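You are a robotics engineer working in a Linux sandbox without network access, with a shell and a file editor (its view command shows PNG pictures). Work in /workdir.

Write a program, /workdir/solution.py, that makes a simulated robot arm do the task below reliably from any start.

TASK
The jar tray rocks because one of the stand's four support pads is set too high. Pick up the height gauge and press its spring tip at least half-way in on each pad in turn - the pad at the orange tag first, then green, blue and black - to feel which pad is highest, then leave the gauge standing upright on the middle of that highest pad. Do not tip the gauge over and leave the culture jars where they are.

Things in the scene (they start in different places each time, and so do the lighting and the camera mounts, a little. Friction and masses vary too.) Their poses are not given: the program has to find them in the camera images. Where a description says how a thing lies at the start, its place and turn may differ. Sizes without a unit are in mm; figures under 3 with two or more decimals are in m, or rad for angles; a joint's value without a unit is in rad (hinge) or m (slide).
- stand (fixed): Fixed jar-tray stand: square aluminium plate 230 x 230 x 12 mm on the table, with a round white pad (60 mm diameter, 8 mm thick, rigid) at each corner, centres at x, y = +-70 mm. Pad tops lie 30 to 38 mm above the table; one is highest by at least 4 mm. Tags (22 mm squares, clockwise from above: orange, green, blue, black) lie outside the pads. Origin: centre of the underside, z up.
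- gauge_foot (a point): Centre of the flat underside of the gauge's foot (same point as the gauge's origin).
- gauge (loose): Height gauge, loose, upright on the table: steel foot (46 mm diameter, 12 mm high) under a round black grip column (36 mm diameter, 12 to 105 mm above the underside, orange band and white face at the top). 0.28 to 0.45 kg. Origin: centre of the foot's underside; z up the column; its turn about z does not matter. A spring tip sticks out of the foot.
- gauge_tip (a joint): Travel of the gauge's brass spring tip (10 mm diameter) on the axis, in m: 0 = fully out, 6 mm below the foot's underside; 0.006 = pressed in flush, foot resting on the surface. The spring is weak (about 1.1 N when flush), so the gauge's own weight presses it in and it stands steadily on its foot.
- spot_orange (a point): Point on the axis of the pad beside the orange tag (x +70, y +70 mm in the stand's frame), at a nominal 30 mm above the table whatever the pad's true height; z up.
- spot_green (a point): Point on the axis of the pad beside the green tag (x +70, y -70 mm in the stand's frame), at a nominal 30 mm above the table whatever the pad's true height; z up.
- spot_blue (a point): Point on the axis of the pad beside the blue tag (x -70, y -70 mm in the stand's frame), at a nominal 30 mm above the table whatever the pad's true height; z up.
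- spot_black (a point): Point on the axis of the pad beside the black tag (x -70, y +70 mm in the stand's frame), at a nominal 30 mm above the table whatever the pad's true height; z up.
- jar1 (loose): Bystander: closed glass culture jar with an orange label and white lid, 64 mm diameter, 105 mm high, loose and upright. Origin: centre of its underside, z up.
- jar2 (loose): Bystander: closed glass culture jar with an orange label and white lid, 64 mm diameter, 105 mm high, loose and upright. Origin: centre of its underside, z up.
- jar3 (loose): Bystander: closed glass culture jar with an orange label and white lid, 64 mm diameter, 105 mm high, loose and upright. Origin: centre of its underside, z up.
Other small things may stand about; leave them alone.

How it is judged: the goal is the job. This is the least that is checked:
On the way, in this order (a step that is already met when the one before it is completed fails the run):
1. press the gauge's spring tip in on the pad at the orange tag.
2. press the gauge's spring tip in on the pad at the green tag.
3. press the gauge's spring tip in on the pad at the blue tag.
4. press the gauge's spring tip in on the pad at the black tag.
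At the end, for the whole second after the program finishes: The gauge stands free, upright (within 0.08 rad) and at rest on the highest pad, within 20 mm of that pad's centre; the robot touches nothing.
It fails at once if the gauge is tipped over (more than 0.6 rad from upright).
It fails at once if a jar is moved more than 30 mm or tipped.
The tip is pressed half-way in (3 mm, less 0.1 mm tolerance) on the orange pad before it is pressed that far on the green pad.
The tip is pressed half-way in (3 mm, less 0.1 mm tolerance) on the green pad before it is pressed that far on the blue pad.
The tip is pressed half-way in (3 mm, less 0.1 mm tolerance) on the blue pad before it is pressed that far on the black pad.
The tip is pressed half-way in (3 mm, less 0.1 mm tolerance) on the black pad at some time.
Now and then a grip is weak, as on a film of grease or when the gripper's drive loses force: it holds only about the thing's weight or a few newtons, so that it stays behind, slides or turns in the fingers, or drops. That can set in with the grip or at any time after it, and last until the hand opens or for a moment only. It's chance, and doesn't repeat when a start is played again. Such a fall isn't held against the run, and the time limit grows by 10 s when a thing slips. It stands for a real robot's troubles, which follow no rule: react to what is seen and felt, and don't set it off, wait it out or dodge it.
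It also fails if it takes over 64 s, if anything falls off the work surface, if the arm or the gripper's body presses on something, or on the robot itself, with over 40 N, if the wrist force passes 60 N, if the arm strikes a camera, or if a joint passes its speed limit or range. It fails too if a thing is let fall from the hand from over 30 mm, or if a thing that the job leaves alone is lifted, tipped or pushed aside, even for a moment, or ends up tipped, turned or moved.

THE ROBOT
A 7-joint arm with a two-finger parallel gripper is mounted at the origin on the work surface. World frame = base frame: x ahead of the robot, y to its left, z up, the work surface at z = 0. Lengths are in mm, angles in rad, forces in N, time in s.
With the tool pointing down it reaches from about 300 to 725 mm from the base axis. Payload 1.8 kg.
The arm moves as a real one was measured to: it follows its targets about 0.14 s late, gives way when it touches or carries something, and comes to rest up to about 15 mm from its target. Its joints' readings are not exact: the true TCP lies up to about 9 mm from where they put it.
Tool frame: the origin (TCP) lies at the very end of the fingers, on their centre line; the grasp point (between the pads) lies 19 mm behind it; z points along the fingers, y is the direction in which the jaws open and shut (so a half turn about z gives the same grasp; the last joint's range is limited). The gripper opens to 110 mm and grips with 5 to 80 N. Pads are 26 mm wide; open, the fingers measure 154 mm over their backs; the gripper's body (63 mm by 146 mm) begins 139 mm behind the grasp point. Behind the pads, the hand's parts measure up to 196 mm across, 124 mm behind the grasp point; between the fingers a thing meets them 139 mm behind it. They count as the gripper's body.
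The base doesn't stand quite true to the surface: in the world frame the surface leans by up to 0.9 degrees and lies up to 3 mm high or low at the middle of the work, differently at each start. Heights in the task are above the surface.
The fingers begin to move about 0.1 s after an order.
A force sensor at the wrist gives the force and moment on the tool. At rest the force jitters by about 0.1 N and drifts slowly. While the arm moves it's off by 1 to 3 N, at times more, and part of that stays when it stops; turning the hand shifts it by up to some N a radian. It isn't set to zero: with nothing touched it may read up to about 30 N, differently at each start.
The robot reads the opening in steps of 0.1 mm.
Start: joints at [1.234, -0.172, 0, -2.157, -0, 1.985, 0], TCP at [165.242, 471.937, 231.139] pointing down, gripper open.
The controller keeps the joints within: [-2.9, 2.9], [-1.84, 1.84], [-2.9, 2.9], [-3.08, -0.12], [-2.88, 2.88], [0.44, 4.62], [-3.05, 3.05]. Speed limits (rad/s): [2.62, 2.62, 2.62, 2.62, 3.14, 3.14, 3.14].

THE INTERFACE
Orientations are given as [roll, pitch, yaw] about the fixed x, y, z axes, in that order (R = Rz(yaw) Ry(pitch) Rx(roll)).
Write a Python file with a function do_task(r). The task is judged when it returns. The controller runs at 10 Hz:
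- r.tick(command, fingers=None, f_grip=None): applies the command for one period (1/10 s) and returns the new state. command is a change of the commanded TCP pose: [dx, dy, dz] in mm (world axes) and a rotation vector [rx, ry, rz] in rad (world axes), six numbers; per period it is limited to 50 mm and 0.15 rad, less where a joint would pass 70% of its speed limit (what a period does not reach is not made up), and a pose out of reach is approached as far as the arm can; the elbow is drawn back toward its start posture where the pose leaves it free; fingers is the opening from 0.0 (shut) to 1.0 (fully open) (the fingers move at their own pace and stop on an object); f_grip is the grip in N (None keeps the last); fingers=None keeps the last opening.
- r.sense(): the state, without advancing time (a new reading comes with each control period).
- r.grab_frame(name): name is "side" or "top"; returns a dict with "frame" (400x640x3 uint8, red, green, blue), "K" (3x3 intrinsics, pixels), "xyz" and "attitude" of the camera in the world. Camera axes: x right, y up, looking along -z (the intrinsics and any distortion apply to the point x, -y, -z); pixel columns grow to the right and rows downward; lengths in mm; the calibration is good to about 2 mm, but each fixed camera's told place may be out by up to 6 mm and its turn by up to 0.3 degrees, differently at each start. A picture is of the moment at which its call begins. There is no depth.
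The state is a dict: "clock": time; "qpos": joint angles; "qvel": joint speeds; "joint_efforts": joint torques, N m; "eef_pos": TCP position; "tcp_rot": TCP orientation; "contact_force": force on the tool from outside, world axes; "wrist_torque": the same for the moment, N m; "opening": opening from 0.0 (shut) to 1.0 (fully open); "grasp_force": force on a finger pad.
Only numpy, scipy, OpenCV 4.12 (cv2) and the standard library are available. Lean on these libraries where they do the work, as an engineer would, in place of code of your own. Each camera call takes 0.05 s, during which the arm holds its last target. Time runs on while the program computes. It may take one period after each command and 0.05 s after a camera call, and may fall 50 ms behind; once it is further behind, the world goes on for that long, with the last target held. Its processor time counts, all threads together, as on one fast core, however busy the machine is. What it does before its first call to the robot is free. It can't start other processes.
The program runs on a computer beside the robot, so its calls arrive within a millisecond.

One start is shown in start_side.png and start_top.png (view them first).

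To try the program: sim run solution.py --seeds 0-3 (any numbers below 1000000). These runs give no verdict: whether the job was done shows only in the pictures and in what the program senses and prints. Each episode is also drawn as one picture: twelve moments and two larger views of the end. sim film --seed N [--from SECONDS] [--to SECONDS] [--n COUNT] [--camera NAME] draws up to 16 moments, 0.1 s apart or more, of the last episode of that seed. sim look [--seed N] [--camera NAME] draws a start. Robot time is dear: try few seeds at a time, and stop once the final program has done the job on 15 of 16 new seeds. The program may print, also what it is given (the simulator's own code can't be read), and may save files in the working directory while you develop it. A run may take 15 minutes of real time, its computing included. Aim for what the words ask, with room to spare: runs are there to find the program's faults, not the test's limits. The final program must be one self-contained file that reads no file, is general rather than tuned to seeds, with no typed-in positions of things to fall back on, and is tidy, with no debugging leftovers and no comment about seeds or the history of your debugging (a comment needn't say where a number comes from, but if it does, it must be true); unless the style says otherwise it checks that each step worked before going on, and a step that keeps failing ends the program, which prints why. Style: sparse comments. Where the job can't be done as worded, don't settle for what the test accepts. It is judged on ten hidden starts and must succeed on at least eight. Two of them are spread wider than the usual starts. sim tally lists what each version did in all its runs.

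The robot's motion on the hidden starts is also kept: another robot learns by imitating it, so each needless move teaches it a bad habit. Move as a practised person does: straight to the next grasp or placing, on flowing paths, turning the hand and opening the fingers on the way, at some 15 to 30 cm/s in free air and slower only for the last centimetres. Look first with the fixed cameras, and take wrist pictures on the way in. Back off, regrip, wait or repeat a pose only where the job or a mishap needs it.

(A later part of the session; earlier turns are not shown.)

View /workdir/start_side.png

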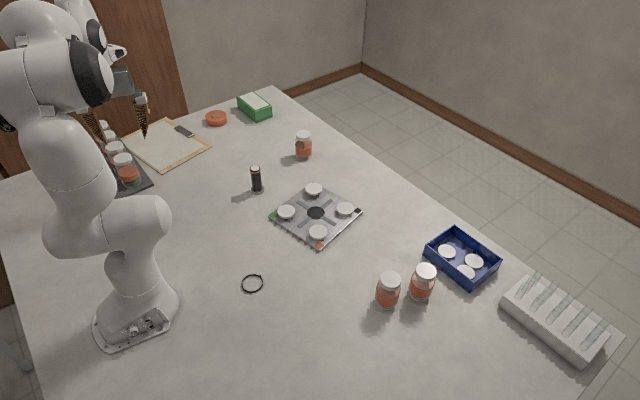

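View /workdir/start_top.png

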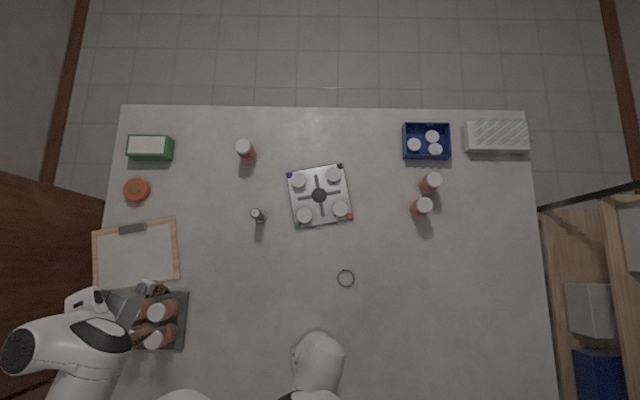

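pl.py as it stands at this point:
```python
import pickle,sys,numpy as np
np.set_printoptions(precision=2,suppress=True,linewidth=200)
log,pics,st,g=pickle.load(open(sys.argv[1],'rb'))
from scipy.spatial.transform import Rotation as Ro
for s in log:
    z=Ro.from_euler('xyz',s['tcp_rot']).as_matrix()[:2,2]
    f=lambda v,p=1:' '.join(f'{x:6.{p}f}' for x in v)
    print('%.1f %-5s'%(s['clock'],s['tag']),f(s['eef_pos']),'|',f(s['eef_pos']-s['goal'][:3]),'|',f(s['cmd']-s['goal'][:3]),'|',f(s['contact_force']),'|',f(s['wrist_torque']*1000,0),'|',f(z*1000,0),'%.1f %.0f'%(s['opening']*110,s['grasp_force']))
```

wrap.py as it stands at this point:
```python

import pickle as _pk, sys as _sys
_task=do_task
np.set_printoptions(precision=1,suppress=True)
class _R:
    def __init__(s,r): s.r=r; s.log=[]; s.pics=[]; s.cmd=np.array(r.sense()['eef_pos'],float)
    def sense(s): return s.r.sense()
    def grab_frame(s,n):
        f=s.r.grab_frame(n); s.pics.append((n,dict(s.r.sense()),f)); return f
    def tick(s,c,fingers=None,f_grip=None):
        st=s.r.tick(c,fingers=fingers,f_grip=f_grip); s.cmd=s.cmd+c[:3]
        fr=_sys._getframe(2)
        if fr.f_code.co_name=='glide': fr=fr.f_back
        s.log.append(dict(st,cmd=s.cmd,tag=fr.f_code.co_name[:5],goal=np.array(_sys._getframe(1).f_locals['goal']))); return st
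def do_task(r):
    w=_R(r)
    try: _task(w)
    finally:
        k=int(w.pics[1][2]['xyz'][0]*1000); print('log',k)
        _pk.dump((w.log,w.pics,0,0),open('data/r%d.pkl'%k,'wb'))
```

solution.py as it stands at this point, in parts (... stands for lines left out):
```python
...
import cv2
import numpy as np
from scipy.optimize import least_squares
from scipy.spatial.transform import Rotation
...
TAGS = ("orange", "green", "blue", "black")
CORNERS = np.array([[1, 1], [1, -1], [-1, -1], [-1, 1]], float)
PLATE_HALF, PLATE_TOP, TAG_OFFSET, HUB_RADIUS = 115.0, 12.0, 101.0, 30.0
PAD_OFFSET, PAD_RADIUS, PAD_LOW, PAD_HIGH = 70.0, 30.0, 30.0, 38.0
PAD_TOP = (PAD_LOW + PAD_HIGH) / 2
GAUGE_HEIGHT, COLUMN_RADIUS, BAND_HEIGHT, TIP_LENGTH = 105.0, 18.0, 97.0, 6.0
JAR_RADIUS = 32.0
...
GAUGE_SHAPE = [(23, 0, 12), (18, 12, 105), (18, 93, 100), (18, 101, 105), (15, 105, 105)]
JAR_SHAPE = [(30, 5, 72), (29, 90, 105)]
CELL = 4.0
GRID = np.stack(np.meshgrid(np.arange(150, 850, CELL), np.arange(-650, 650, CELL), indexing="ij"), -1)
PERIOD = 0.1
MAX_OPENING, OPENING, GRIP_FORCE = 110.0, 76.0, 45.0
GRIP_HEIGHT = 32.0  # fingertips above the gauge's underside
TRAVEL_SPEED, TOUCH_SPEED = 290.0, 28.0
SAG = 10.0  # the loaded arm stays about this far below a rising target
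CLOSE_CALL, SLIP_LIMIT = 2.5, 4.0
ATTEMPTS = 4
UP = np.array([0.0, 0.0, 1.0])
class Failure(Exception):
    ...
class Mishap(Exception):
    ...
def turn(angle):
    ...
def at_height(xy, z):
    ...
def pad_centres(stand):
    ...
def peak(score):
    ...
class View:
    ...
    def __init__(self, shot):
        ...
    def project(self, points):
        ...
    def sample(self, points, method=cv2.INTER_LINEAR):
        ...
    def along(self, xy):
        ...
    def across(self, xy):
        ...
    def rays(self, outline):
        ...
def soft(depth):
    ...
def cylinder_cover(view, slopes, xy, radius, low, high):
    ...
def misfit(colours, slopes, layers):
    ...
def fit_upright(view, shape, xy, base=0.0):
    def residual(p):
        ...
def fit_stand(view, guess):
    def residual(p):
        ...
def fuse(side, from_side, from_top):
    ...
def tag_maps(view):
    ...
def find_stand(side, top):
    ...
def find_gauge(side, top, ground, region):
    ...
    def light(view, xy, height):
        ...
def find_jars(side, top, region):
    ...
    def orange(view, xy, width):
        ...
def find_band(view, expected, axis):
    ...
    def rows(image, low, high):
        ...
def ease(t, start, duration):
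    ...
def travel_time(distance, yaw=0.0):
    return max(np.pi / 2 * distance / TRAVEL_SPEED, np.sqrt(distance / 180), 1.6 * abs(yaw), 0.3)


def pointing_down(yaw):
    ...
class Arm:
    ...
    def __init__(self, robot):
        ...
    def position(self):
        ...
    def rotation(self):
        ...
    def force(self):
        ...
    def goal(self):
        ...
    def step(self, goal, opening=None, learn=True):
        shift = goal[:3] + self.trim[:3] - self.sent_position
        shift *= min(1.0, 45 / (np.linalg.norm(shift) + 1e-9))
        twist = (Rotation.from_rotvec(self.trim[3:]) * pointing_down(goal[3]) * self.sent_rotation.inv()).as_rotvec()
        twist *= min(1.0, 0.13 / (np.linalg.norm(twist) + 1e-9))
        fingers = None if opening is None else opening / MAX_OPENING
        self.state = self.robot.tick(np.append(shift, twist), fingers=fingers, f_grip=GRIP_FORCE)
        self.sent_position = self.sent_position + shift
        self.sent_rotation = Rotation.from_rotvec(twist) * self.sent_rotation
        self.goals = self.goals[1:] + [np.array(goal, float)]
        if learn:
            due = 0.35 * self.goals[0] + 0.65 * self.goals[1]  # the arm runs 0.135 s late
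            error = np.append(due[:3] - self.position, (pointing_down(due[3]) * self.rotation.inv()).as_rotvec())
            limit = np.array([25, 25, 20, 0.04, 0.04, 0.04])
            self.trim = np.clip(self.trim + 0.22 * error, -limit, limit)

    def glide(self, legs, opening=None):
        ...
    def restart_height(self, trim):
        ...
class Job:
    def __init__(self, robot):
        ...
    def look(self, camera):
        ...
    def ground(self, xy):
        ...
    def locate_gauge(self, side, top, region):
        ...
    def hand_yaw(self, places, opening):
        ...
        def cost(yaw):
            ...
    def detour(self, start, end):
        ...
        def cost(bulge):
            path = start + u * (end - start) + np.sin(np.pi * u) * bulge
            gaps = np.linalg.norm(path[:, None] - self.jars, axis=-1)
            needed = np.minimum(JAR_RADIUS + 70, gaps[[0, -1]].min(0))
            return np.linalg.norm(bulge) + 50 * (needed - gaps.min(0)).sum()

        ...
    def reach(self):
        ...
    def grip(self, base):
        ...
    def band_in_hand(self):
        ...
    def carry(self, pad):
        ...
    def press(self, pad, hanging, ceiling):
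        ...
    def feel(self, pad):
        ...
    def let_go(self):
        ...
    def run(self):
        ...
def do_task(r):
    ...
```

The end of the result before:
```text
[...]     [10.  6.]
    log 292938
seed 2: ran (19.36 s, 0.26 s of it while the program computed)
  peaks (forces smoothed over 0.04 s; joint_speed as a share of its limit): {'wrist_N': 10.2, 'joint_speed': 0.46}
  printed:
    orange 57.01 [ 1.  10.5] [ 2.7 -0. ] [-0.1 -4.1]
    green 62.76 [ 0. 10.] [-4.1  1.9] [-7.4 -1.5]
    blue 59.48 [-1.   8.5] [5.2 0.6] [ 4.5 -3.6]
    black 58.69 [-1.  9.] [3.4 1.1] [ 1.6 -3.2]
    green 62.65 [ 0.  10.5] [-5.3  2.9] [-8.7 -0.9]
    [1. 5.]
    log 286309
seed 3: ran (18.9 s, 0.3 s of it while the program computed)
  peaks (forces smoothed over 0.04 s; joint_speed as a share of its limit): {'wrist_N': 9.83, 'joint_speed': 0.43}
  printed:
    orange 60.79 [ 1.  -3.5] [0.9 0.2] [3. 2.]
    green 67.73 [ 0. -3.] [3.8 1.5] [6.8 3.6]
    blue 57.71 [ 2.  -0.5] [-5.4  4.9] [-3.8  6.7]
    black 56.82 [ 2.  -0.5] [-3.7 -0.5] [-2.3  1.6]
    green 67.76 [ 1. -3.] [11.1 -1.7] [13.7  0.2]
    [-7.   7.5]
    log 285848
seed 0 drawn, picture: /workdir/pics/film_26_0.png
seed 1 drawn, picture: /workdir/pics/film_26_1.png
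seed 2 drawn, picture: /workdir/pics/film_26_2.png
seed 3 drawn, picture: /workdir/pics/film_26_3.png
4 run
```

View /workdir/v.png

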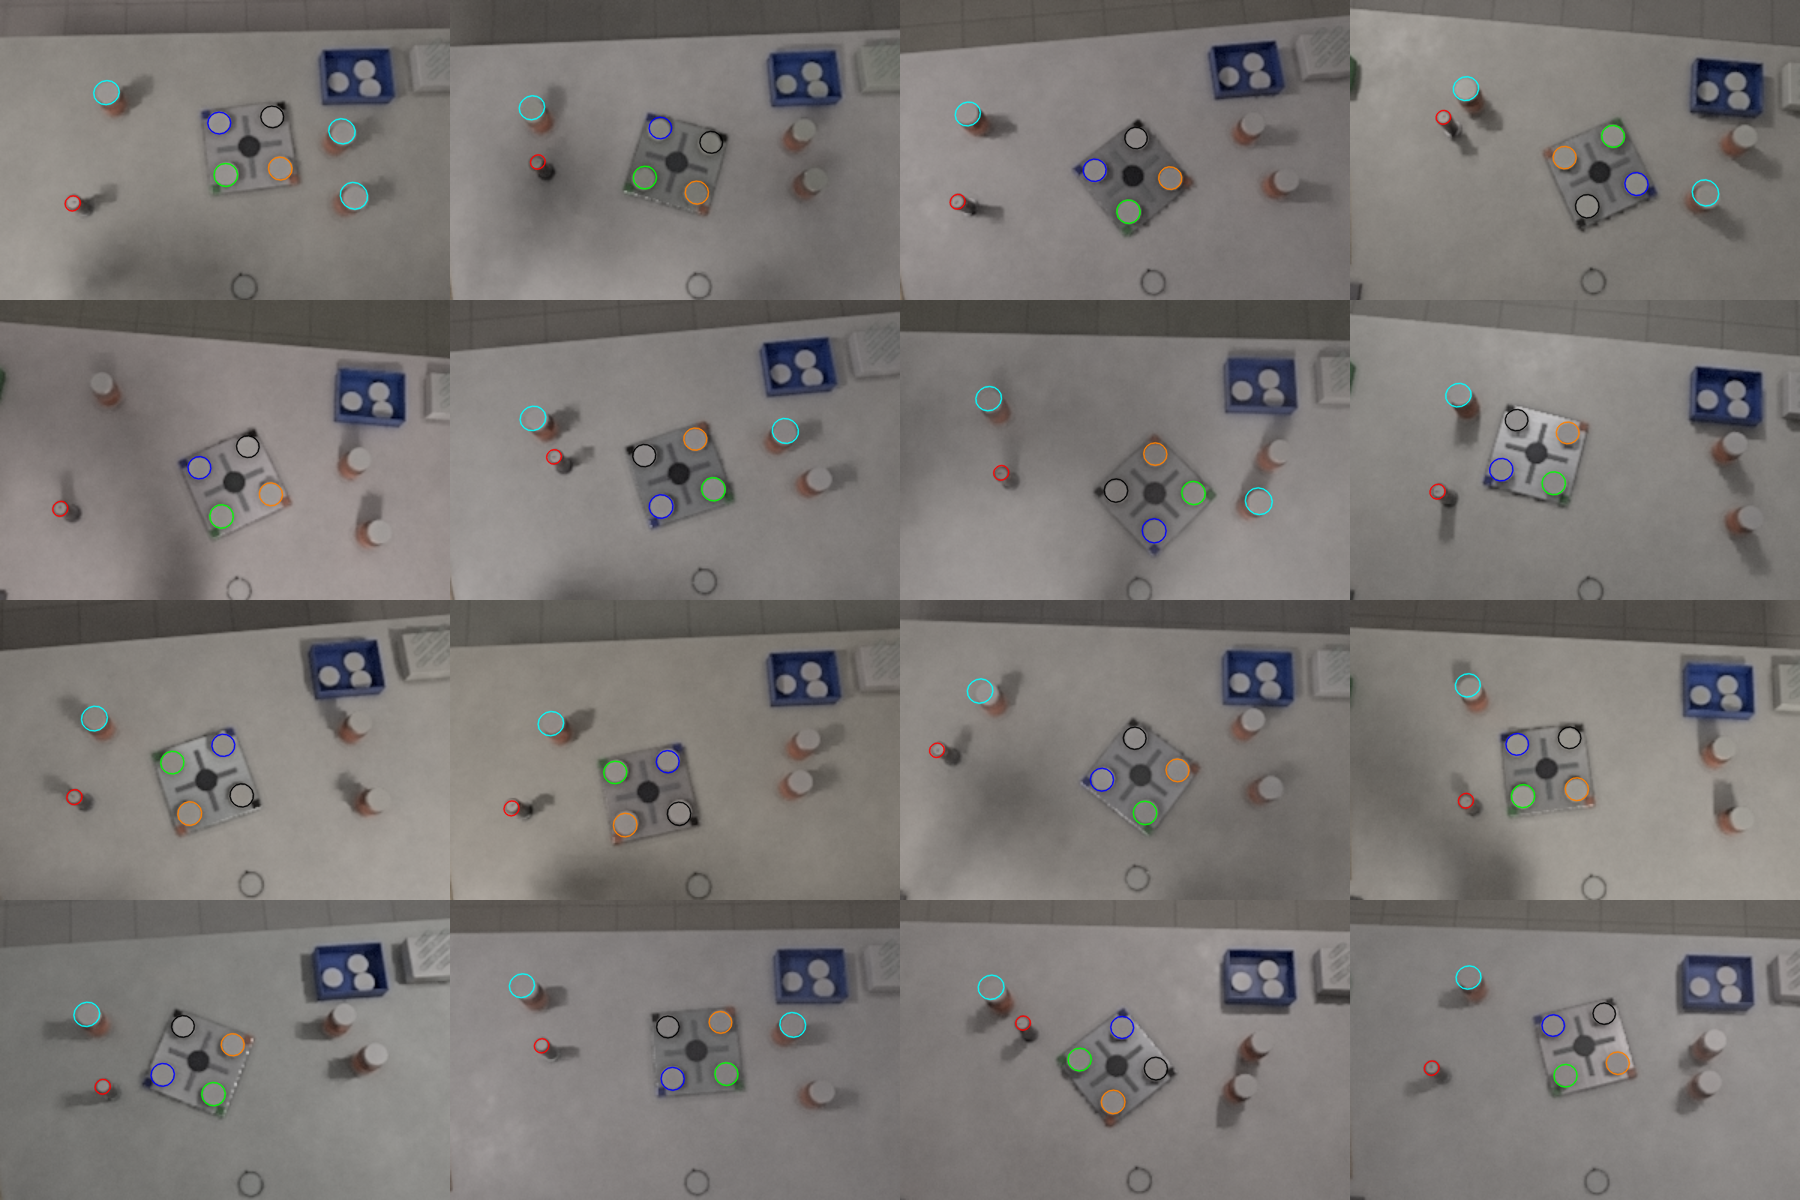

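```bash
cd /workdir; python3 pl.py data/r285848.pkl | cut -c1-160
```

```text
0.5 reach  165.9  471.9  231.0 |   -1.5    0.6    0.0 |    0.0    0.0    0.0 |    1.9   -0.2    0.2 |      1    -14    -16 |     -0      0 110.0 0
0.6 reach  166.7  471.6  231.0 |   -5.6    2.1    0.0 |   -0.0    0.0   -0.0 |    1.6    0.5    0.4 |     12     13    -18 |     -1      0 86.1 0
0.7 reach  169.3  470.7  231.0 |  -11.0    4.1   -0.0 |    0.0   -0.0   -0.0 |    1.7    0.4    0.3 |     24     30    -18 |     -1      0 77.3 0
0.8 reach  174.7  468.7  231.0 |  -16.6    6.1   -0.0 |    0.3   -0.1   -0.0 |    1.1    0.8   -1.0 |     42     59     -9 |     -3      1 76.1 0
0.9 reach  183.9  465.2  231.0 |  -21.3    7.7   -0.0 |    0.9   -0.4    0.0 |    1.7    1.7   -0.6 |     48     54    -11 |     -5      2 76.0 0
1.0 reach  196.6  460.0  230.9 |  -25.1    8.5   -0.1 |    1.7   -0.6    0.0 |    1.4    1.0   -0.3 |     41     26     -6 |     -7      3 76.0 0
1.1 reach  212.2  452.9  230.7 |  -28.5    8.4   -0.3 |    2.5   -0.8    0.0 |    2.4    0.7   -0.6 |     40     13    -14 |     -9      4 76.0 0
1.2 reach  230.3  444.0  229.9 |  -31.6    7.3   -1.1 |    3.3   -0.6    0.1 |    1.7   -0.1   -0.6 |     10      3    -12 |    -10      3 76.0 0
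1.3 reach  250.7  434.7  229.4 |  -34.2    6.4   -1.7 |    4.2    0.0    0.3 |    1.5   -0.9   -0.1 |     -3      3     -9 |     -9      3 76.0 0
1.4 reach  273.1  425.9  229.5 |  -36.5    6.7   -1.6 |    5.0    1.1    0.7 |    2.0   -0.6   -0.4 |     -7     -3    -14 |     -8      4 76.0 0
1.5 reach  297.3  417.8  230.1 |  -38.1    8.0   -1.0 |    5.8    2.2    1.1 |    0.8    0.2   -1.7 |     -2     -3    -15 |     -5      7 76.0 0
1.6 reach  323.3  409.8  230.7 |  -38.7    9.9   -0.3 |    6.6    3.2    1.3 |    0.9   -1.0    2.7 |      0      2    -17 |     -2      9 76.0 0
1.7 reach  351.1  401.5  231.1 |  -38.1   11.5    0.1 |    7.3    3.9    1.3 |    3.0    0.3    2.4 |      5     -1     -8 |      3     10 76.0 0
1.8 reach  380.1  392.6  231.1 |  -36.2   12.5    0.1 |    7.7    4.4    1.3 |    2.5   -0.7    0.1 |     16     -8    -11 |     11     10 76.0 0
1.9 reach  409.2  382.3  230.8 |  -34.0   12.1   -0.2 |    7.6    4.6    1.3 |    2.5   -1.3   -2.1 |     29    -10     -7 |     18      5 76.0 0
2.0 reach  437.3  370.8  230.6 |  -32.1   10.2   -0.5 |    7.1    4.8    1.3 |    1.6    0.6    1.3 |     13    -34    -10 |     23     -4 76.0 0
2.1 reach  463.4  360.3  230.5 |  -31.2    8.9   -0.5 |    6.3    5.5    1.4 |    0.6   -0.3    0.9 |     30    -19     -7 |     22    -10 76.0 0
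2.2 reach  487.7  351.0  230.6 |  -30.7    8.4   -0.5 |    5.6    6.3    1.6 |    2.5    0.3   -0.1 |     41    -33    -11 |     17    -12 76.0 0
2.3 reach  510.7  342.8  230.6 |  -29.6    8.2    0.7 |    5.2    7.0    1.7 |    4.3   -0.8    0.0 |     40    -54     -7 |     12    -11 76.0 0
2.4 reach  532.5  335.3  230.0 |  -27.7    8.1    4.7 |    5.0    7.7    1.7 |    2.1   -0.9    3.2 |     32    -70     -3 |      8    -10 76.0 0
2.5 reach  553.0  328.8  227.2 |  -24.9    8.0   10.1 |    5.0    8.1    1.8 |    2.1   -1.7    0.5 |     27    -93     -6 |      6     -9 76.0 0
2.6 reach  571.7  322.9  221.0 |  -21.2    7.6   15.2 |    5.1    8.4    1.8 |    2.6   -0.2   -0.6 |     42    -99     -6 |      4     -8 76.0 0
2.7 reach  587.7  317.0  210.7 |  -17.4    6.2   19.1 |    5.1    8.4    1.6 |    3.6    0.3   -0.8 |     44   -153     -7 |      1     -9 76.0 0
2.8 reach  599.9  311.1  196.9 |  -14.5    3.7   21.8 |    5.1    8.5    1.3 |    2.9   -1.2    0.0 |      6   -116     -3 |     -6    -13 76.0 0
2.9 reach  610.5  307.2  180.5 |   -9.9    2.1   23.4 |    5.3    8.7    1.3 |    1.5   -0.2   -1.0 |     25   -145      0 |     -9    -15 76.0 0
3.0 reach  619.0  305.3  161.9 |   -4.4    1.2   23.9 |    5.4    9.0    1.4 |    1.9   -0.7   -0.5 |     19   -110     -0 |     -8    -15 76.0 0
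3.1 reach  625.5  305.2  143.2 |    1.8    1.3   24.5 |    5.3    9.2    1.7 |    0.2   -0.7   -0.4 |     35   -125      1 |     -7    -14 76.0 0
3.2 reach  630.1  306.7  124.7 |    6.4    2.7   24.8 |    4.6    9.0    2.0 |    2.3   -0.6   -0.0 |     66   -154      1 |     -4    -12 76.0 0
3.3 reach  631.7  308.0  106.0 |    8.0    4.1   23.7 |    3.1    8.4    2.2 |    3.1   -0.4   -0.1 |     78   -117      1 |     -1     -9 76.0 0
3.4 reach  631.0  308.5   87.8 |    7.3    4.6   21.3 |    1.4    7.5    2.3 |    1.7   -0.4   -0.6 |     71    -90     -1 |     -1     -7 76.0 0
3.5 reach  629.0  308.2   71.3 |    5.3    4.2   18.1 |   -0.2    6.5    2.4 |    1.6   -0.6   -0.0 |     54    -78      2 |     -1     -5 76.0 0
3.6 reach  626.7  307.3   57.1 |    3.0    3.3   14.3 |   -1.4    5.6    2.6 |    1.4   -0.1    0.2 |     38    -68      6 |     -2     -3 76.0 0
3.7 reach  624.7  306.4   45.9 |    1.0    2.4   10.1 |   -2.1    4.9    2.8 |    2.7   -0.1   -0.4 |     37    -62      1 |     -4     -0 76.0 0
3.8 reach  623.1  305.8   38.0 |   -0.6    1.8    5.7 |   -2.3    4.3    2.9 |    2.6    0.4   -0.6 |     23    -66     -4 |     -5      2 76.0 0
3.9 reach  622.1  305.7   33.7 |   -1.6    1.7    1.7 |   -2.2    3.9    2.9 |    2.3   -0.3   -0.2 |      8    -72     -8 |     -6      5 76.0 0
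4.0 grip   621.8  306.1   32.4 |   -1.9    2.1    0.4 |   -1.8    3.5    2.9 |    2.2   -0.5    0.2 |     -0    -65     -2 |     -6      8 76.0 0
4.1 grip   622.0  306.9   32.3 |   -1.7    2.9    0.3 |   -1.8    3.5    2.9 |    2.1   -0.2    0.3 |      2    -88     -5 |     -6     12 50.1 0
4.2 grip   622.2  307.5   32.4 |   -1.5    3.5    0.4 |   -1.8    3.5    2.9 |    2.0   -1.0    3.3 |   -380    117    -11 |     -6     13 33.4 45
4.3 grip   622.3  307.5   32.4 |   -1.4    3.5    0.4 |   -1.8    3.5    2.9 |    1.7   -0.8    3.4 |   -326    111     -4 |     -6     15 33.4 45
4.4 carry  622.4  307.4   32.6 |   -1.3    3.5   -2.4 |   -1.8    3.5   10.0 |    2.3   -0.8   -0.2 |   -216   -105     -5 |     -7     17 33.4 45
4.5 carry  622.5  307.4   32.9 |   -1.2    3.5   -9.2 |   -1.5    2.8   10.0 |    1.8   -0.5   -2.9 |   -102    -45     -4 |     -7     18 33.4 45
4.6 carry  622.8  307.6   34.8 |   -0.9    3.6  -17.8 |   -1.3    2.0   10.2 |    2.2   -0.2   -3.6 |    -15    -93     -4 |     -5     17 33.4 45
4.7 carry  622.5  307.4   40.5 |   -1.1    3.6  -24.2 |   -1.1    1.2   11.3 |    2.7    0.1   -4.0 |      5   -107    -10 |     -5     14 33.4 45
4.8 carry  622.0  306.9   50.8 |    0.0    6.3  -25.4 |   -0.8    0.5   13.1 |    2.2    0.2   -6.4 |     62    -92     -6 |     -5     11 33.4 45
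4.9 carry  621.9  305.2   64.4 |    3.6   11.7  -20.7 |   -0.4   -0.2   15.3 |    1.4    1.2   -4.9 |    109    -52     -1 |     -3      8 33.4 45
5.0 carry  622.2  300.8   79.0 |    9.5   18.4  -10.9 |   -0.3   -1.0   17.0 |    2.4    0.3   -3.7 |    162    -83     -4 |     -0      5 33.4 45
5.1 carry  622.5  292.8   90.9 |   17.1   25.0    0.5 |   -0.8   -2.0   17.6 |    2.5   -0.2   -2.5 |    228   -169     -8 |      5      4 33.4 45
5.2 carry  618.3  279.2   96.7 |   21.4   29.2    6.3 |   -2.6   -3.5   17.0 |    2.3    0.5   -2.7 |    233   -171     10 |      3      1 33.4 45
5.3 carry  610.5  260.3   97.0 |   22.6   30.8    6.6 |   -4.9   -4.9   15.6 |    3.6    0.6   -4.2 |    183   -151     -0 |     -4     -2 33.4 45
5.4 carry  601.3  238.0   94.3 |   22.1   31.3    3.9 |   -7.2   -5.8   14.1 |    3.1    1.3   -2.6 |    145   -167     -6 |     -9     -4 33.4 45
5.5 carry  590.7  213.6   91.0 |   19.3   31.5    0.6 |   -9.5   -6.0   13.3 |    2.2   -0.2   -4.5 |     89   -154     -2 |    -13     -4 33.4 45
5.6 carry  579.6  188.3   88.7 |   14.1   31.8   -1.7 |  -11.4   -5.8   13.2 |    2.4    0.4   -3.8 |     60   -106      2 |    -15     -3 33.4 45
5.7 carry  569.2  162.6   88.1 |    7.6   32.2   -2.3 |  -12.6   -5.3   13.5 |    0.8    1.9   -2.5 |     54    -62      3 |    -16     -1 33.4 45
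5.8 carry  560.7  136.5   89.0 |    1.0   31.9   -1.4 |  -12.9   -4.7   14.0 |    1.2   -0.1   -4.7 |     18    -32     -8 |    -15      1 33.4 45
5.9 carry  554.8  110.6   90.5 |   -4.5   30.6    0.1 |  -12.4   -4.0   14.4 |   -0.5    0.8   -3.7 |    -27    -20     -7 |    -12      3 33.4 45
6.0 carry  551.8   85.7   91.9 |   -8.4   28.3    1.5 |  -11.2   -3.3   14.3 |   -0.2   -0.6   -4.4 |    -70     -4     -4 |     -8      5 33.4 45
6.1 carry  551.2   62.5   92.7 |  -10.5   25.1    2.3 |   -9.5   -2.7   14.0 |    2.2   -1.5   -3.3 |   -108    -17     -2 |     -4      5 33.4 45
6.2 carry  552.5   41.9   92.8 |  -10.7   21.1    2.4 |   -7.6   -2.1   13.5 |    1.2   -2.1   -3.3 |   -140    -32    -19 |     -1      5 33.4 45
6.3 carry  554.3   24.7   92.9 |  -10.2   16.6    2.5 |   -5.7   -1.5   13.0 |    1.6   -0.3   -3.3 |   -157    -95     -7 |      1      4 33.4 45
6.4 carry  555.5   11.4   93.2 |   -9.8   11.9    2.8 |   -3.8   -1.1   12.4 |    3.2    0.3   -5.0 |   -173    -89     -7 |      4      4 33.4 45
6.5 carry  556.0    2.5   93.3 |   -9.7    7.0    2.9 |   -2.0   -0.8   11.8 |    1.9   -0.9   -3.4 |   -165    -66    -17 |      5      4 33.4 45
6.6 press  556.3   -2.4   93.3 |   -9.5    2.4    6.4 |   -0.0   -0.8   11.2 |    2.3   -0.7   -2.6 |   -151    -39    -13 |      6      4 33.4 45
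6.7 press  556.9   -3.9   92.5 |   -8.9    0.9   10.6 |    2.1   -1.0   10.5 |    1.9   -0.0   -3.0 |    -96    -33    -16 |      7      3 33.4 45
6.8 press  557.9   -3.2   89.4 |   -7.9    1.6   10.5 |    4.0   -1.2    9.6 |    2.4   -0.3   -3.5 |    -35    -53    -12 |      8      2 33.4 45
6.9 press  558.6   -2.1   84.5 |   -7.2    2.7    8.4 |    5.7   -1.5    8.3 |    2.3    0.0   -4.2 |     13    -39    -20 |      7      1 33.4 45
7.0 press  559.4   -1.7   79.1 |   -6.4    3.1    5.8 |    7.3   -2.1    7.3 |    2.8   -0.0   -3.8 |     22    -45    -10 |      4      0 33.4 45
7.1 press  560.7   -2.1   74.3 |   -5.1    2.6    3.8 |    8.7   -2.8    6.9 |    2.8    0.5   -4.0 |     13    -59     -6 |      2     -1 33.4 45
7.2 press  562.4   -3.2   70.3 |   -3.4    1.6    2.6 |    9.8   -3.4    6.9 |    2.2   -0.2   -4.0 |      2    -79     -7 |      0     -2 33.4 45
7.3 press  564.0   -4.3   67.2 |   -1.8    0.4    2.3 |    9.8   -3.4    6.9 |    2.4   -0.3   -4.0 |    -14    -97    -12 |     -0     -3 33.4 45
7.4 press  565.0   -5.0   64.6 |   -0.8   -0.2    2.5 |    9.8   -3.4    6.9 |    2.0   -0.1   -3.6 |      3    -57    -10 |     -0     -3 33.4 45
7.5 press  565.5   -5.0   62.5 |   -0.3   -0.3    3.2 |    9.8   -3.4    6.9 |    2.5   -0.2   -2.8 |    -25     -2    -14 |     -0     -3 33.4 45
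7.6 press  565.9   -4.9   60.8 |    0.1   -0.1    4.3 |    9.8   -3.4    6.9 |    0.4    0.1    4.0 |     99    460    -21 |      0     -2 33.4 45
7.7 press  566.7   -4.6   60.8 |    0.9    0.2    5.5 |    9.8   -3.4    6.9 |    1.2   -0.6    0.4 |   -246    254    -20 |      2     -2 33.4 45
7.8 press  566.7   -4.6   60.8 |    0.9    0.2    6.7 |    9.8   -3.4    6.9 |    0.7   -0.5    2.0 |   -122    465    -25 |      2     -1 33.4 45
8.0 carry  567.1   -4.6   61.0 |    1.3    0.2   -2.2 |    9.8   -3.4   10.0 |    1.7   -0.2   -2.6 |    -42     22    -10 |      3      0 33.4 45
8.1 carry  568.6   -4.3   62.1 |    2.8    0.5   -7.3 |    9.6   -3.4   10.0 |    2.0   -0.5   -2.9 |    -34     30     -8 |      5      1 33.4 45
8.2 carry  570.7   -4.0   64.7 |    4.1    2.2  -12.2 |    9.0   -3.5   10.0 |    1.9   -0.1   -3.5 |      7    -15    -11 |      7      1 33.4 45
8.2 carry  572.7   -4.9   68.6 |    1.3    9.7  -13.8 |    7.9   -3.7   10.6 |    1.4    1.2   -4.4 |    116    -17    -16 |      5      1 33.4 45
8.3 carry  575.5   -9.3   74.0 |   -4.2   20.1   -9.8 |    6.5   -3.9   11.8 |    2.6    1.3   -3.6 |    218    -18     -9 |      4      1 33.4 45
8.4 carry  579.6  -19.5   80.8 |  -11.0   29.2   -3.0 |    5.2   -4.4   13.2 |    2.3    1.2   -3.5 |    238     -3    -15 |      5      2 33.4 45
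8.6 carry  585.3  -36.6   87.8 |  -17.5   33.6    4.0 |    4.6   -5.4   13.8 |    2.7    1.2   -3.6 |    212     45     -8 |      8      1 33.4 45
8.7 carry  593.3  -59.5   92.9 |  -21.3   31.6    9.1 |    4.9   -6.6   12.9 |    2.1    1.7   -1.9 |     84     34     -8 |     10     -3 33.4 45
8.8 carry  603.2  -84.7   94.7 |  -21.5   24.1   11.0 |    6.1   -7.3   10.9 |    1.8   -0.1   -3.8 |    -53    -13     -6 |     10     -8 33.4 45
8.8 carry  613.7 -108.0   93.2 |  -17.9   13.1    9.5 |    7.7   -7.1    8.5 |    1.6   -1.0   -3.1 |   -179    -75    -15 |      7    -14 33.4 45
8.9 carry  623.3 -125.7   89.1 |  -11.3    0.8    5.3 |    9.3   -5.9    6.4 |    3.2   -1.9   -3.2 |   -221   -158    -12 |      3    -18 33.4 45
9.1 press  630.9 -135.8   83.6 |   -3.8   -9.1    3.4 |   10.6   -3.9    5.2 |    3.3   -0.7   -4.0 |   -240   -184     -6 |     -1    -22 33.4 45
9.2 press  635.9 -137.7   77.5 |    1.1  -11.1    2.2 |   11.2   -1.5    5.3 |    3.6   -1.5   -3.7 |   -156   -184    -12 |     -4    -21 33.4 45
9.2 press  637.7 -133.8   71.8 |    2.9   -7.1   -0.5 |   10.9    1.0    6.2 |    2.3   -0.3   -3.2 |    -38   -172     -8 |     -9    -17 33.4 45
9.3 press  637.9 -128.6   68.3 |    3.1   -1.9   -1.2 |   10.3    2.5    7.3 |    1.5    0.1   -3.1 |     33    -38     -1 |    -13    -11 33.4 45
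9.4 press  638.4 -125.7   67.9 |    3.7    0.9    1.2 |   10.3    2.5    7.3 |    1.9   -0.4   -2.0 |      2   -127    -17 |    -12     -8 33.4 45
9.6 press  638.5 -125.1   67.8 |    3.8    1.5    3.9 |   10.3    2.5    7.3 |    1.6   -0.3    0.2 |     -3     18    -12 |    -12     -6 33.4 45
9.7 press  638.5 -125.2   67.7 |    3.8    1.5    5.0 |   10.3    2.5    7.3 |    0.9   -0.0    1.9 |     87    332    -13 |    -12     -4 33.4 45
9.8 carry  638.8 -125.2   67.9 |    4.1    1.4   -2.0 |   10.3    2.5   10.0 |    1.7   -0.3   -1.7 |    -23     48    -15 |    -11     -3 33.4 45
9.9 carry  639.4 -125.2   68.4 |    4.7    1.4   -6.7 |    9.4    2.2   10.0 |    1.9   -0.3   -2.5 |      6      5    -12 |    -10     -2 33.4 45
10.0 carry  640.7 -125.6   69.7 |    9.0    2.7  -11.0 |    8.4    1.9   10.1 |    2.2    0.0   -3.7 |     49    -91    -15 |     -7     -1 33.4 45
10.1 carry  641.1 -127.2   72.4 |   19.6    6.9  -11.3 |    7.0    1.7   10.9 |    3.0    1.1   -4.0 |    133   -156    -12 |     -4     -1 33.4 45
10.2 carry  638.7 -131.9   76.2 |   33.3   11.4   -7.6 |    5.2    1.6   12.3 |    3.5    1.1   -3.2 |    116   -369    -17 |     -1     -0 33.4 45
10.3 carry  627.9 -139.8   79.3 |   42.8   14.9   -4.5 |    2.2    1.5   13.7 |    3.4   -0.4   -2.6 |     97   -352    -16 |     -5      3 33.4 45
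10.4 carry  609.8 -151.2   81.5 |   46.2   15.7   -2.3 |   -1.5    1.5   14.7 |    3.5    1.4   -4.4 |     60   -310    -11 |     -9      7 33.4 45
10.5 carry  586.7 -165.2   83.1 |   43.4   13.2   -0.7 |   -5.4    1.6   15.2 |    0.9   -0.1   -2.5 |    -61   -228    -10 |    -11     10 33.4 45
10.6 carry  561.0 -178.8   84.5 |   34.2    8.9    0.7 |   -8.8    2.2   15.3 |    2.0   -1.7   -3.8 |   -193    -81    -11 |    -12     13 33.4 45
10.7 carry  536.6 -189.0   85.7 |   20.4    4.7    1.9 |  -11.1    3.1   15.2 |    1.8   -1.3   -4.1 |   -282     73    -12 |    -11     16 33.4 45
10.8 press  517.5 -193.9   86.3 |    4.6    1.7    6.0 |  -12.0    4.1   14.8 |   -0.2   -0.9   -3.5 |   -307    201    -12 |     -8     20 33.4 45
10.9 press  506.3 -193.7   85.2 |   -6.6    1.8   10.0 |  -11.5    4.6   14.2 |    0.2   -1.3   -3.4 |   -207    191     -5 |     -3     20 33.4 45
11.0 press  502.1 -191.3   81.8 |  -10.8    4.3    9.5 |   -9.8    4.4   13.4 |    2.1   -0.3   -3.6 |    -82     93     -8 |      2     18 33.4 45
11.1 press  501.6 -188.6   77.8 |  -11.3    7.0    8.3 |   -7.4    3.4   12.3 |    2.3    0.1   -4.2 |    -57    -23    -16 |      5     15 33.4 45
11.2 press  502.1 -186.6   75.5 |  -10.8    8.9    8.8 |   -4.9    1.9   11.4 |    2.1    0.9   -3.6 |     -7     -4    -12 |      7     12 33.4 45
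11.3 press  503.6 -186.4   73.6 |   -9.3    9.2    9.8 |   -2.5   -0.1   10.3 |    2.1   -0.1   -4.0 |    -21    -54     -7 |      9      9 33.4 45
11.4 press  504.8 -187.2   70.7 |   -8.1    8.3    9.6 |   -0.5   -2.1    8.9 |    2.4    0.2   -4.0 |    -43    -54    -13 |     10      6 33.4 45
11.5 press  505.2 -188.4   66.4 |   -7.7    7.2    8.1 |    1.3   -3.9    7.7 |    2.1    0.2   -3.7 |    -28    -51    -14 |     10      3 33.4 45
11.6 press  505.3 -189.5   61.5 |   -7.6    6.0    6.0 |    1.3   -3.9    7.7 |    2.3   -0.2   -3.4 |     -2    -27    -11 |      8      2 33.4 45
11.7 press  505.6 -190.3   57.6 |   -7.3    5.3    4.9 |    1.3   -3.9    7.7 |   -2.0    4.3   16.9 |   1444   1152    -34 |      6      2 33.4 45
11.8 press  507.2 -190.6   57.9 |   -5.7    5.0    6.4 |    1.3   -3.9    7.7 |    2.0    0.1   -2.3 |    -15    -31    -12 |      9      1 33.4 45
11.9 press  507.5 -190.6   57.7 |   -5.4    4.9    9.0 |    1.3   -3.9    7.7 |    1.1    0.4    1.7 |    164    368    -26 |     10      0 33.4 45
12.0 press  507.5 -190.7   57.7 |   -5.4    4.9   10.2 |    1.3   -3.9    7.7 |    1.2    0.7    2.5 |    174    431    -24 |     10      1 33.4 45
12.2 carry  507.8 -190.9   57.9 |   -5.1    4.7   -2.2 |    1.3   -3.9   10.0 |    1.9    0.0   -2.7 |     34     37    -12 |     10      1 33.4 45
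12.2 carry  509.1 -191.7   59.3 |   -3.8    3.9   -7.1 |    2.4   -5.0   10.0 |    1.7    0.1   -2.7 |      4     42    -10 |     12     -1 33.4 45
12.3 carry  510.8 -192.7   62.5 |   -1.3    1.4  -11.3 |    3.3   -5.8   10.0 |    2.2    0.2   -3.8 |    -24     -2    -10 |     11     -1 33.4 45
12.4 carry  512.5 -193.3   66.7 |    5.2   -7.5  -12.6 |    3.7   -6.4   10.3 |    2.9   -1.0   -4.1 |   -143    -91    -10 |      8     -1 33.4 45
12.6 carry  512.9 -190.6   70.7 |   13.9  -19.6  -10.0 |    3.7   -6.7   11.3 |    2.3   -1.7   -3.8 |   -208    -93    -17 |      5     -1 33.4 45
12.7 carry  511.4 -182.4   74.6 |   23.3  -30.7   -6.1 |    2.8   -6.3   12.8 |    3.4   -2.2   -2.9 |   -274   -208    -11 |      1      1 33.4 45
12.8 carry  506.3 -167.7   77.5 |   30.4  -37.5   -3.3 |    0.8   -5.0   14.0 |    4.1   -2.5   -3.8 |   -288   -281    -21 |     -2      3 33.4 45
12.8 carry  495.4 -146.3   79.1 |   31.3  -37.0   -1.6 |   -2.4   -2.9   14.7 |    2.6   -1.9   -4.5 |   -215   -255    -20 |     -8      6 33.4 45
12.9 carry  480.3 -121.0   80.6 |   26.2  -29.5   -0.1 |   -5.8   -1.0   15.1 |    4.5    1.0   -3.1 |    -16   -196    -13 |    -16      9 33.4 45
13.1 carry  464.1  -97.1   82.1 |   17.0  -17.8    1.4 |   -8.4   -0.1   15.1 |    2.7    0.5   -3.5 |    170    -92    -17 |    -22      8 33.4 45
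13.2 carry  450.0  -79.1   83.5 |    5.9   -5.3    2.8 |   -9.9   -0.2   14.8 |    2.7    1.5   -3.9 |    288    -21    -18 |    -22      4 33.4 45
13.2 press  439.8  -69.9   84.2 |   -4.1    3.8    7.0 |  -10.0   -1.2   14.2 |    0.5    1.3   -3.6 |    300     52    -15 |    -16      0 33.4 45
13.3 press  434.7  -68.5   83.1 |   -9.2    5.2   10.9 |   -8.8   -2.5   13.4 |    1.3   -0.3   -1.9 |     74     57    -17 |     -7     -2 33.4 45
13.4 press  433.4  -69.6   79.7 |  -10.5    4.2   10.5 |   -6.8   -3.6   12.4 |    2.4   -0.1   -3.8 |     -5    -72    -10 |      1     -3 33.4 45
13.6 press  433.0  -70.9   77.0 |  -10.9    2.8   10.6 |   -4.5   -4.5   11.1 |    1.4   -0.4   -4.3 |    -19      1     -4 |      6     -4 33.4 45
13.7 press  433.6  -72.1   74.8 |  -10.3    1.7   11.2 |   -2.1   -5.2    9.6 |    2.4   -0.0   -3.8 |    -18     11     -9 |     10     -4 33.4 45
13.8 press  435.1  -72.8   71.9 |   -8.9    0.9   11.1 |    0.2   -5.5    8.0 |    1.8   -0.9   -2.4 |    -24    -36     -6 |     12     -4 33.4 45
13.8 press  436.1  -73.2   67.6 |   -7.9    0.5    9.5 |    2.2   -5.7    6.4 |    2.1   -1.0   -3.7 |    -11    -44    -14 |     12     -4 33.4 45
13.9 press  436.5  -73.3   62.3 |   -7.5    0.4    7.1 |    3.9   -5.8    5.1 |    1.9    0.0   -3.3 |     13    -34     -4 |     10     -3 33.4 45
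14.1 press  436.8  -73.3   57.3 |   -7.2    0.4    4.9 |    3.9   -5.8    5.1 |    0.7    0.6   -2.2 |     29     42     -9 |      8     -2 33.4 45
14.2 press  439.1  -73.8   57.0 |   -4.8   -0.1    7.4 |    3.9   -5.8    5.1 |    1.8   -0.2   -1.6 |      7    -56     -8 |     10     -3 33.4 45
14.2 press  440.2  -74.1   56.8 |   -3.8   -0.4   10.0 |    3.9   -5.8    5.1 |    0.0    1.3    5.9 |    343    806    -41 |     12     -4 33.4 45
14.3 press  440.2  -74.2   56.8 |   -3.7   -0.5   11.2 |    3.9   -5.8    5.1 |    0.6    0.6    4.1 |    279    622    -32 |     12     -4 33.4 45
14.5 carry  440.5  -74.3   57.0 |   -3.4   -0.6   -2.2 |    3.9   -5.8   10.0 |    1.9    0.3   -2.9 |     55     68     -9 |     13     -4 33.4 45
14.6 carry  441.2  -74.7   58.3 |   -2.7   -0.9   -7.1 |    4.7   -5.7   10.0 |    1.5   -0.3   -3.3 |     18     64     -5 |     12     -4 33.4 45
14.7 carry  442.5  -75.1   61.5 |   -2.9   -1.2  -11.3 |    5.3   -5.5   10.0 |    1.4    0.1   -3.8 |     -0     22     -8 |      7     -3 33.4 45
14.8 carry  445.2  -75.5   66.5 |   -8.6   -0.7  -11.9 |    5.6   -5.2   10.3 |    1.7   -0.6   -4.2 |     15     24    -16 |      3     -2 33.4 45
14.9 carry  450.9  -76.4   73.8 |  -18.4    0.3   -6.1 |    5.5   -4.8   11.2 |    0.8   -0.7   -4.4 |      4     81     -7 |      3     -2 33.4 45
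15.0 carry  460.8  -77.8   82.4 |  -29.4    1.9    2.5 |    5.5   -4.4   11.8 |    0.8    0.1   -4.0 |      2    168     -2 |     10     -3 33.4 45
15.1 carry  476.3  -79.4   89.5 |  -38.7    4.6    9.7 |    6.2   -4.0   11.1 |    0.8    0.2   -1.1 |     29    191     -8 |     16     -3 33.4 45
15.2 carry  497.3  -82.0   93.5 |  -44.3    8.5   13.7 |    7.6   -3.9    9.0 |    0.8    0.5   -2.1 |     43    172    -11 |     20     -3 33.4 45
15.3 carry  522.6  -85.9   94.0 |  -45.0   12.6   14.2 |    9.6   -4.0    6.0 |    0.8   -1.4   -2.9 |     64     95     -7 |     19     -1 33.4 45
15.4 carry  550.4  -91.9   91.2 |  -40.9   15.6   11.4 |   11.8   -4.5    2.8 |    2.8    2.5   -4.6 |     66    -19    -13 |     15      1 33.4 45
15.5 carry  577.9 -100.0   86.0 |  -33.0   15.9    6.1 |   13.5   -5.3    0.3 |    4.0    0.5   -2.8 |     21   -145    -11 |      9      2 33.4 45
15.6 carry  602.7 -109.2   79.5 |  -22.6   13.1   -0.4 |   14.6   -6.3   -1.0 |    3.8    0.1   -5.8 |    -43   -257    -18 |      2      2 33.4 45
15.7 carry  622.6 -117.9   73.2 |  -10.7    8.1   -6.6 |   14.9   -7.1   -1.0 |    5.5   -1.3   -4.3 |   -105   -323    -10 |     -3      1 33.4 45
15.8 press  636.4 -124.4   68.7 |    1.6    2.3   -7.7 |   14.4   -7.6    0.5 |    4.0   -0.6   -3.9 |    -97   -276    -11 |     -7      0 33.4 45
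15.9 press  643.7 -127.6   68.5 |    8.9   -0.9   -4.0 |   13.1   -7.6    3.0 |    2.8   -0.3   -2.7 |    -60   -232     -6 |     -7     -1 33.4 45
16.0 press  646.0 -128.4   68.3 |   11.2   -1.7   -1.4 |   13.1   -7.6    3.0 |    3.0   -0.5   -2.5 |    -44   -195     -7 |     -6     -1 33.4 45
16.1 press  645.8 -128.3   67.8 |   11.1   -1.7    0.9 |   13.1   -7.6    3.0 |    1.8    0.4    0.9 |    115     18    -13 |     -7     -1 33.4 45
16.2 press  645.8 -128.3   67.8 |   11.1   -1.7    2.1 |   13.1   -7.6    3.0 |    1.7    0.1    0.4 |     10     47    -16 |     -7     -1 33.4 45
16.3 press  645.8 -128.3   67.8 |   11.1   -1.7    3.3 |   13.1   -7.6    3.0 |    1.9    0.0    0.5 |     48     65    -16 |     -7     -1 33.4 45
16.4 let_g  645.8 -128.3   67.8 |   11.1   -1.7   -0.0 |   13.1   -7.6    0.0 |    1.7    0.1    0.7 |     38     72    -19 |     -7     -1 33.4 45
16.6 let_g  645.7 -128.4   67.6 |   11.0   -1.7   -0.2 |   13.1   -7.6    0.0 |    2.1   -0.2   -0.0 |     -9    -45    -13 |     -7     -1 55.8 0
16.6 let_g  645.7 -128.4   67.5 |   10.9   -1.7   -3.4 |   13.1   -7.6    0.0 |    1.8   -0.1    0.2 |      0    -30    -12 |     -7     -1 63.0 0
16.8 let_g  645.9 -128.4   67.6 |   11.1   -1.8  -12.2 |   10.7   -7.3    0.1 |    2.1   -0.3   -0.3 |     -4    -36     -9 |     -7     -1 63.9 0
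16.9 let_g  646.9 -128.7   69.6 |   12.2   -2.0  -23.9 |    8.3   -6.9    0.5 |    2.5    0.1   -1.5 |    -12    -87    -11 |     -5     -1 64.0 0
16.9 let_g  646.9 -128.8   76.8 |   12.1   -2.2  -33.5 |    5.6   -6.4    2.1 |    1.9    0.7   -0.8 |    -11    -84     -3 |     -6     -2 64.0 0
17.1 let_g  645.8 -128.9   91.3 |   11.0   -2.2  -36.9 |    2.9   -6.0    4.7 |    2.7    0.6    0.0 |     -9    -90     -9 |     -6     -2 64.0 0
17.1 let_g  644.0 -128.8  111.9 |    9.3   -2.1  -33.1 |    0.5   -5.5    7.6 |    2.8    1.2   -1.7 |     -6    -92     -7 |     -5     -2 64.0 0
17.2 let_g  641.7 -128.5  135.1 |    6.9   -1.9  -23.7 |   -1.5   -5.0    9.8 |    2.7   -1.8   -1.6 |     -4    -74    -15 |     -2     -3 64.0 0
17.4 let_g  639.0 -128.1  156.2 |    4.3   -1.5  -11.5 |   -3.1   -4.6   10.7 |    2.6   -1.1    0.8 |      3    -53    -10 |      2     -4 64.0 0
17.4 let_g  636.6 -127.7  171.4 |    1.8   -1.0    0.6 |   -4.0   -4.3   10.2 |    2.1   -0.4    0.4 |     -0    -29     -9 |      5     -5 64.0 0
17.6 let_g  634.9 -127.4  178.6 |    0.1   -0.7    7.8 |   -4.4   -4.0    8.7 |    1.4   -0.3    1.2 |      9     -4    -10 |      7     -6 64.0 0
```

```bash
cd /workdir; sed -i 's/(needed - gaps.min(0)).sum()/(needed - gaps.min(0)).clip(0).sum()/; s/self.trim + 0.22 \* error/self.trim + 0.12 * error/; s/np.sqrt(distance \/ 180)/np.sqrt(distance \/ 130)/' solution.py
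sed -i "s/s.log=\[\];/s.log=[]; s.rot=Rotation.from_euler('xyz',r.sense()['tcp_rot']);/; s/s.cmd=s.cmd+c\[:3\]/s.cmd=s.cmd+c[:3]; s.rot=Rotation.from_rotvec(c[3:])*s.rot/; s/cmd=s.cmd,tag/cmd=s.cmd,rot=s.rot.as_quat(),tag/" wrap.py
cat solution.py wrap.py > dev.py; sim run dev.py --seeds 4-9
```

```text
seed 4: ran (19.44 s, 0.24 s of it while the program computed)
  peaks (forces smoothed over 0.04 s; joint_speed as a share of its limit): {'wrist_N': 7.34, 'joint_speed': 0.26}
  printed:
    orange 68.97 [ 6.  -2.5] [-0.3  1.4] [1.7 4.3]
    green 61.77 [ 6.  -0.5] [-2.8  2.2] [-1.8  4.9]
    blue 61.53 [ 4.  -2.5] [2.1 0.6] [4.4 3.4]
    black 61.56 [ 4. -4.] [ 1.2 -0.8] [3.3 2.8]
    orange 69.07 [ 6. -2.] [-5.   3.5] [-3.9  6.3]
    [13.   6.5]
    log 291221
seed 5: ran (17.6 s, 0.25 s of it while the program computed)
  peaks (forces smoothed over 0.04 s; joint_speed as a share of its limit): {'wrist_N': 8.38, 'joint_speed': 0.3}
  printed:
    orange 57.92 [5.  1.5] [-0.7  2.8] [-1.1 -0.1]
    green 57.52 [7. 3.] [-4.3  3. ] [-5.1  0.5]
    blue 58.5 [7. 4.] [-4.1 -1.8] [-4.9 -4.2]
    black 65.51 [5.  2.5] [2.7 2.1] [ 2.8 -0.5]
    [3.  3.5]
    log 290282
seed 6: ran (19.81 s, 0.31 s of it while the program computed)
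  peaks (forces smoothed over 0.04 s; joint_speed as a share of its limit): {'wrist_N': 9.96, 'joint_speed': 0.26}
  printed:
    orange 61.55 [2.  9.5] [0.4 3.6] [-5.5 -3.4]
    green 60.91 [ 4. 11.] [-3.6  4.2] [-9.6 -2.8]
    blue 68.54 [ 3. 13.] [-5.6  0.7] [-12.6  -6.3]
    black 60.78 [ 1.  10.5] [2.2 1. ] [-3.8 -6.1]
    blue 68.55 [ 2.  12.5] [-3.5  2.8] [-10.4  -4.2]
    [9.  6.5]
    log 329448
seed 7: ran (18.75 s, 0.25 s of it while the program computed)
  peaks (forces smoothed over 0.04 s; joint_speed as a share of its limit): {'wrist_N': 7.28, 'joint_speed': 0.35}
  printed:
    orange 60.4 [6.  3.5] [3.2 5.1] [ 4.2 -1.3]
    green 58.68 [7.  5.5] [-5.7  2.4] [-5.7 -3.4]
    blue 66.1 [7.  4.5] [-1.4 -1.7] [-0.7 -7.2]
    black 62.82 [6.  2.5] [ 4.3 -1.9] [ 4.9 -6.2]
    blue 65.92 [5.  4.5] [-6.7 -2.1] [-6.8 -7.8]
    [ 8. -2.]
    log 269073
seed 8: ran (18.56 s, 0.26 s of it while the program computed)
  peaks (forces smoothed over 0.04 s; joint_speed as a share of its limit): {'wrist_N': 7.89, 'joint_speed': 0.3}
  printed:
    orange 61.93 [ 1.  -1.5] [-3.4 -1.8] [-0.4  2.5]
    green 62.32 [ 0.  -3.5] [ 2.7 -1. ] [7.1 2.8]
    blue 68.76 [-1.  -3.5] [-1.3  2.4] [2.5 5.7]
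    black 61.87 [ 1. -1.] [-4.  3.] [-1.3  6.4]
    blue 68.77 [-1.  -3.5] [ 2.  -0.7] [5.8 2.4]
    [-1.  6.]
    log 315676
seed 9: ran (18.43 s, 0.23 s of it while the program computed)
  peaks (forces smoothed over 0.04 s; joint_speed as a share of its limit): {'wrist_N': 8.39, 'joint_speed': 0.3}
  printed:
    orange 70.39 [11. -3.] [-3.7 -0.7] [ 3.3 -1.1]
    green 62.65 [10. -5.] [ 3.8 -0.3] [12.3  0.6]
    blue 63.82 [10.  -6.5] [-1.8  1.7] [7.1 2.1]
    black 63.3 [11.  -3.5] [-3.7  2.3] [4.3 1.7]
    orange 70.27 [10. -3.] [-3.  -4.1] [ 4.2 -4.2]
    [4.  0.5]
    log 301448
seed 4 drawn, picture: /workdir/pics/film_32_4.png
seed 5 drawn, picture: /workdir/pics/film_32_5.png
seed 6 drawn, picture: /workdir/pics/film_32_6.png
seed 7 drawn, picture: /workdir/pics/film_32_7.png
seed 8 drawn, picture: /workdir/pics/film_32_8.png
seed 9 drawn, picture: /workdir/pics/film_32_9.png
6 run
```

```bash
cd /workdir; cat > fit.py <<'E'
import pickle,numpy as np,sys
from scipy.spatial.transform import Rotation as Ro
from scipy.optimize import least_squares
np.set_printoptions(precision=3,suppress=True,linewidth=200)
DH=[(0,333,0),(0,0,-1),(0,316,1),(82.5,0,1),(-82.5,384,-1),(0,0,1),(88,0,1)]
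def jac(q,tcp):
    R=np.eye(3);p=np.zeros(3);c=[]
    for (a,d,t),x in zip(DH,q):
        p=p+a*R[:,0];R=R@Ro.from_euler('XZ',[t*np.pi/2,x]).as_matrix();p=p+d*R[:,2]
        c.append(np.append(np.cross(R[:,2],tcp-p)/1000,R[:,2]))
    return np.array(c).T
J=[];E=[];V=[];A=[];F=[];VC=[];ID=[];VN=[]
for n,k in enumerate(sys.argv[1:]):
    log=pickle.load(open(f'data/r{k}.pkl','rb'))[0]
    W=np.median([s['contact_force'][2] for s in log if s['tag']=='carry'])-np.median([s['contact_force'][2] for s in log if s['tag']=='reach'])
    for i in range(2,len(log)-1):
        s=log[i]
        if s['tag'] not in('reach','carry','press'): continue
        if s['tag']!='reach' and (s['eef_pos'][2]<72): continue
        if abs(log[i+1]['clock']-log[i-1]['clock']-.2)>.01: continue
        j=jac(s['qpos'],s['eef_pos']);J.append(j)
        E.append(np.append((s['cmd']-s['eef_pos'])/1000,(Ro.from_quat(s['rot'])*Ro.from_euler('xyz',s['tcp_rot']).inv()).as_rotvec()))
        VC.append(np.append((s['cmd']-log[i-1]['cmd'])/100,10*(Ro.from_quat(s['rot'])*Ro.from_quat(log[i-1]['rot']).inv()).as_rotvec()))
        V.append((log[i+1]['qpos']-log[i-1]['qpos'])/.2);A.append((log[i+1]['qpos']+log[i-1]['qpos']-2*s['qpos'])/.01);F.append(0 if s['tag']=='reach' else W);ID.append(n)
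J,E,V,A,F,VC,ID=map(np.array,(J,E,V,A,F,VC,ID))
print(len(E),np.abs(V).mean(0))
XV=np.einsum('nij,nj->ni',J,V);XA=np.einsum('nij,nj->ni',J,A)
def model(p):
    kq=np.exp(p[:7]);kx=np.repeat(np.exp(p[7:9]),3);fr=p[9:16];lag=p[16];m=p[17];v0=np.exp(p[18])
    K=np.diag(kq)+np.einsum('nji,j,njk->nik',J,kx,J)
    w=np.zeros((len(J),6));w[:,:3]=m*XA[:,:3];w[:,2]-=F
    tau=fr*np.tanh(V/v0)+np.einsum('nji,nj->ni',J,w)+p[19:26]*V
    return np.einsum('nij,nj->ni',J,np.linalg.solve(K,tau[...,None])[...,0])+lag*XV
p0=np.r_[np.log([40,30,50,25,35,25,10,400,15]),[.5]*7,.12,5,np.log(.02),[0]*7]
sc=np.array([1000]*3+[200]*3)
def res(p): return np.r_[((model(p)-E)*sc).ravel(),(p-p0)[:9]*6,(p-p0)[9:16]*3,p[19:]*DP]
print('lag only',((E-.135*XV)*1000).std(0))
for DP in(1,1000):
    p=least_squares(res,p0).x
    print(np.exp(p[:9]),p[9:18],np.exp(p[18]),p[19:]);r=(model(p)-E)*1000;print(r.std(0),r.mean(0))
for n in range(ID.max()+1): print(r[ID==n].mean(0),r[ID==n].std(0))
E
python3 fit.py 291221 290282 329448 269073 315676 301448
```

```text
615 [0.134 0.191 0.089 0.202 0.032 0.101 0.156]
lag only [ 7.953  5.376  5.442 13.706 12.658 10.322]
[132.988  13.141 174.72    3.592  91.882  46.869  13.977 234.259  30.313] [0.25  0.554 0.488 0.28  2.691 0.553 0.538 0.098 5.774] 0.0003512956231162261 [ 6.688  0.851  8.152  2.132 -3.607  1.461  0.387]
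[2.251 2.054 2.328 6.009 3.995 3.422] [-0.157  0.676 -0.305 -0.911  1.08   1.332]
[111.829  10.127 246.608   1.315  56.857  33.774  13.242 251.684  28.949] [-0.068  0.613 -0.013  0.477  1.614  0.257  0.532  0.131  5.644] 0.0003130462500421726 [-0.     0.001 -0.     0.002 -0.    -0.    -0.   ]
[3.009 2.249 2.67  6.389 5.324 2.966] [-0.356  0.349 -0.637 -1.742  2.142  1.053]
[-0.763  0.386  0.563 -1.13   2.205  1.707] [2.539 2.255 2.426 5.853 5.441 2.266]
[-0.401  0.432 -0.837 -2.621  1.171  1.314] [2.676 2.356 3.1   7.175 5.459 2.509]
[-0.754  0.605 -1.356 -0.355  3.417  1.06 ] [2.31  2.397 2.129 6.534 5.362 2.588]
[ 0.514  0.632 -0.607 -1.675  1.304  2.029] [3.641 1.861 2.304 6.253 4.478 3.119]
[-0.563  0.139 -1.066 -2.495  2.5   -0.056] [3.207 2.207 2.893 6.258 5.67  3.342]
[-0.086 -0.097 -0.567 -2.444  1.989  0.296] [3.331 2.27  2.707 5.967 5.116 3.271]
```

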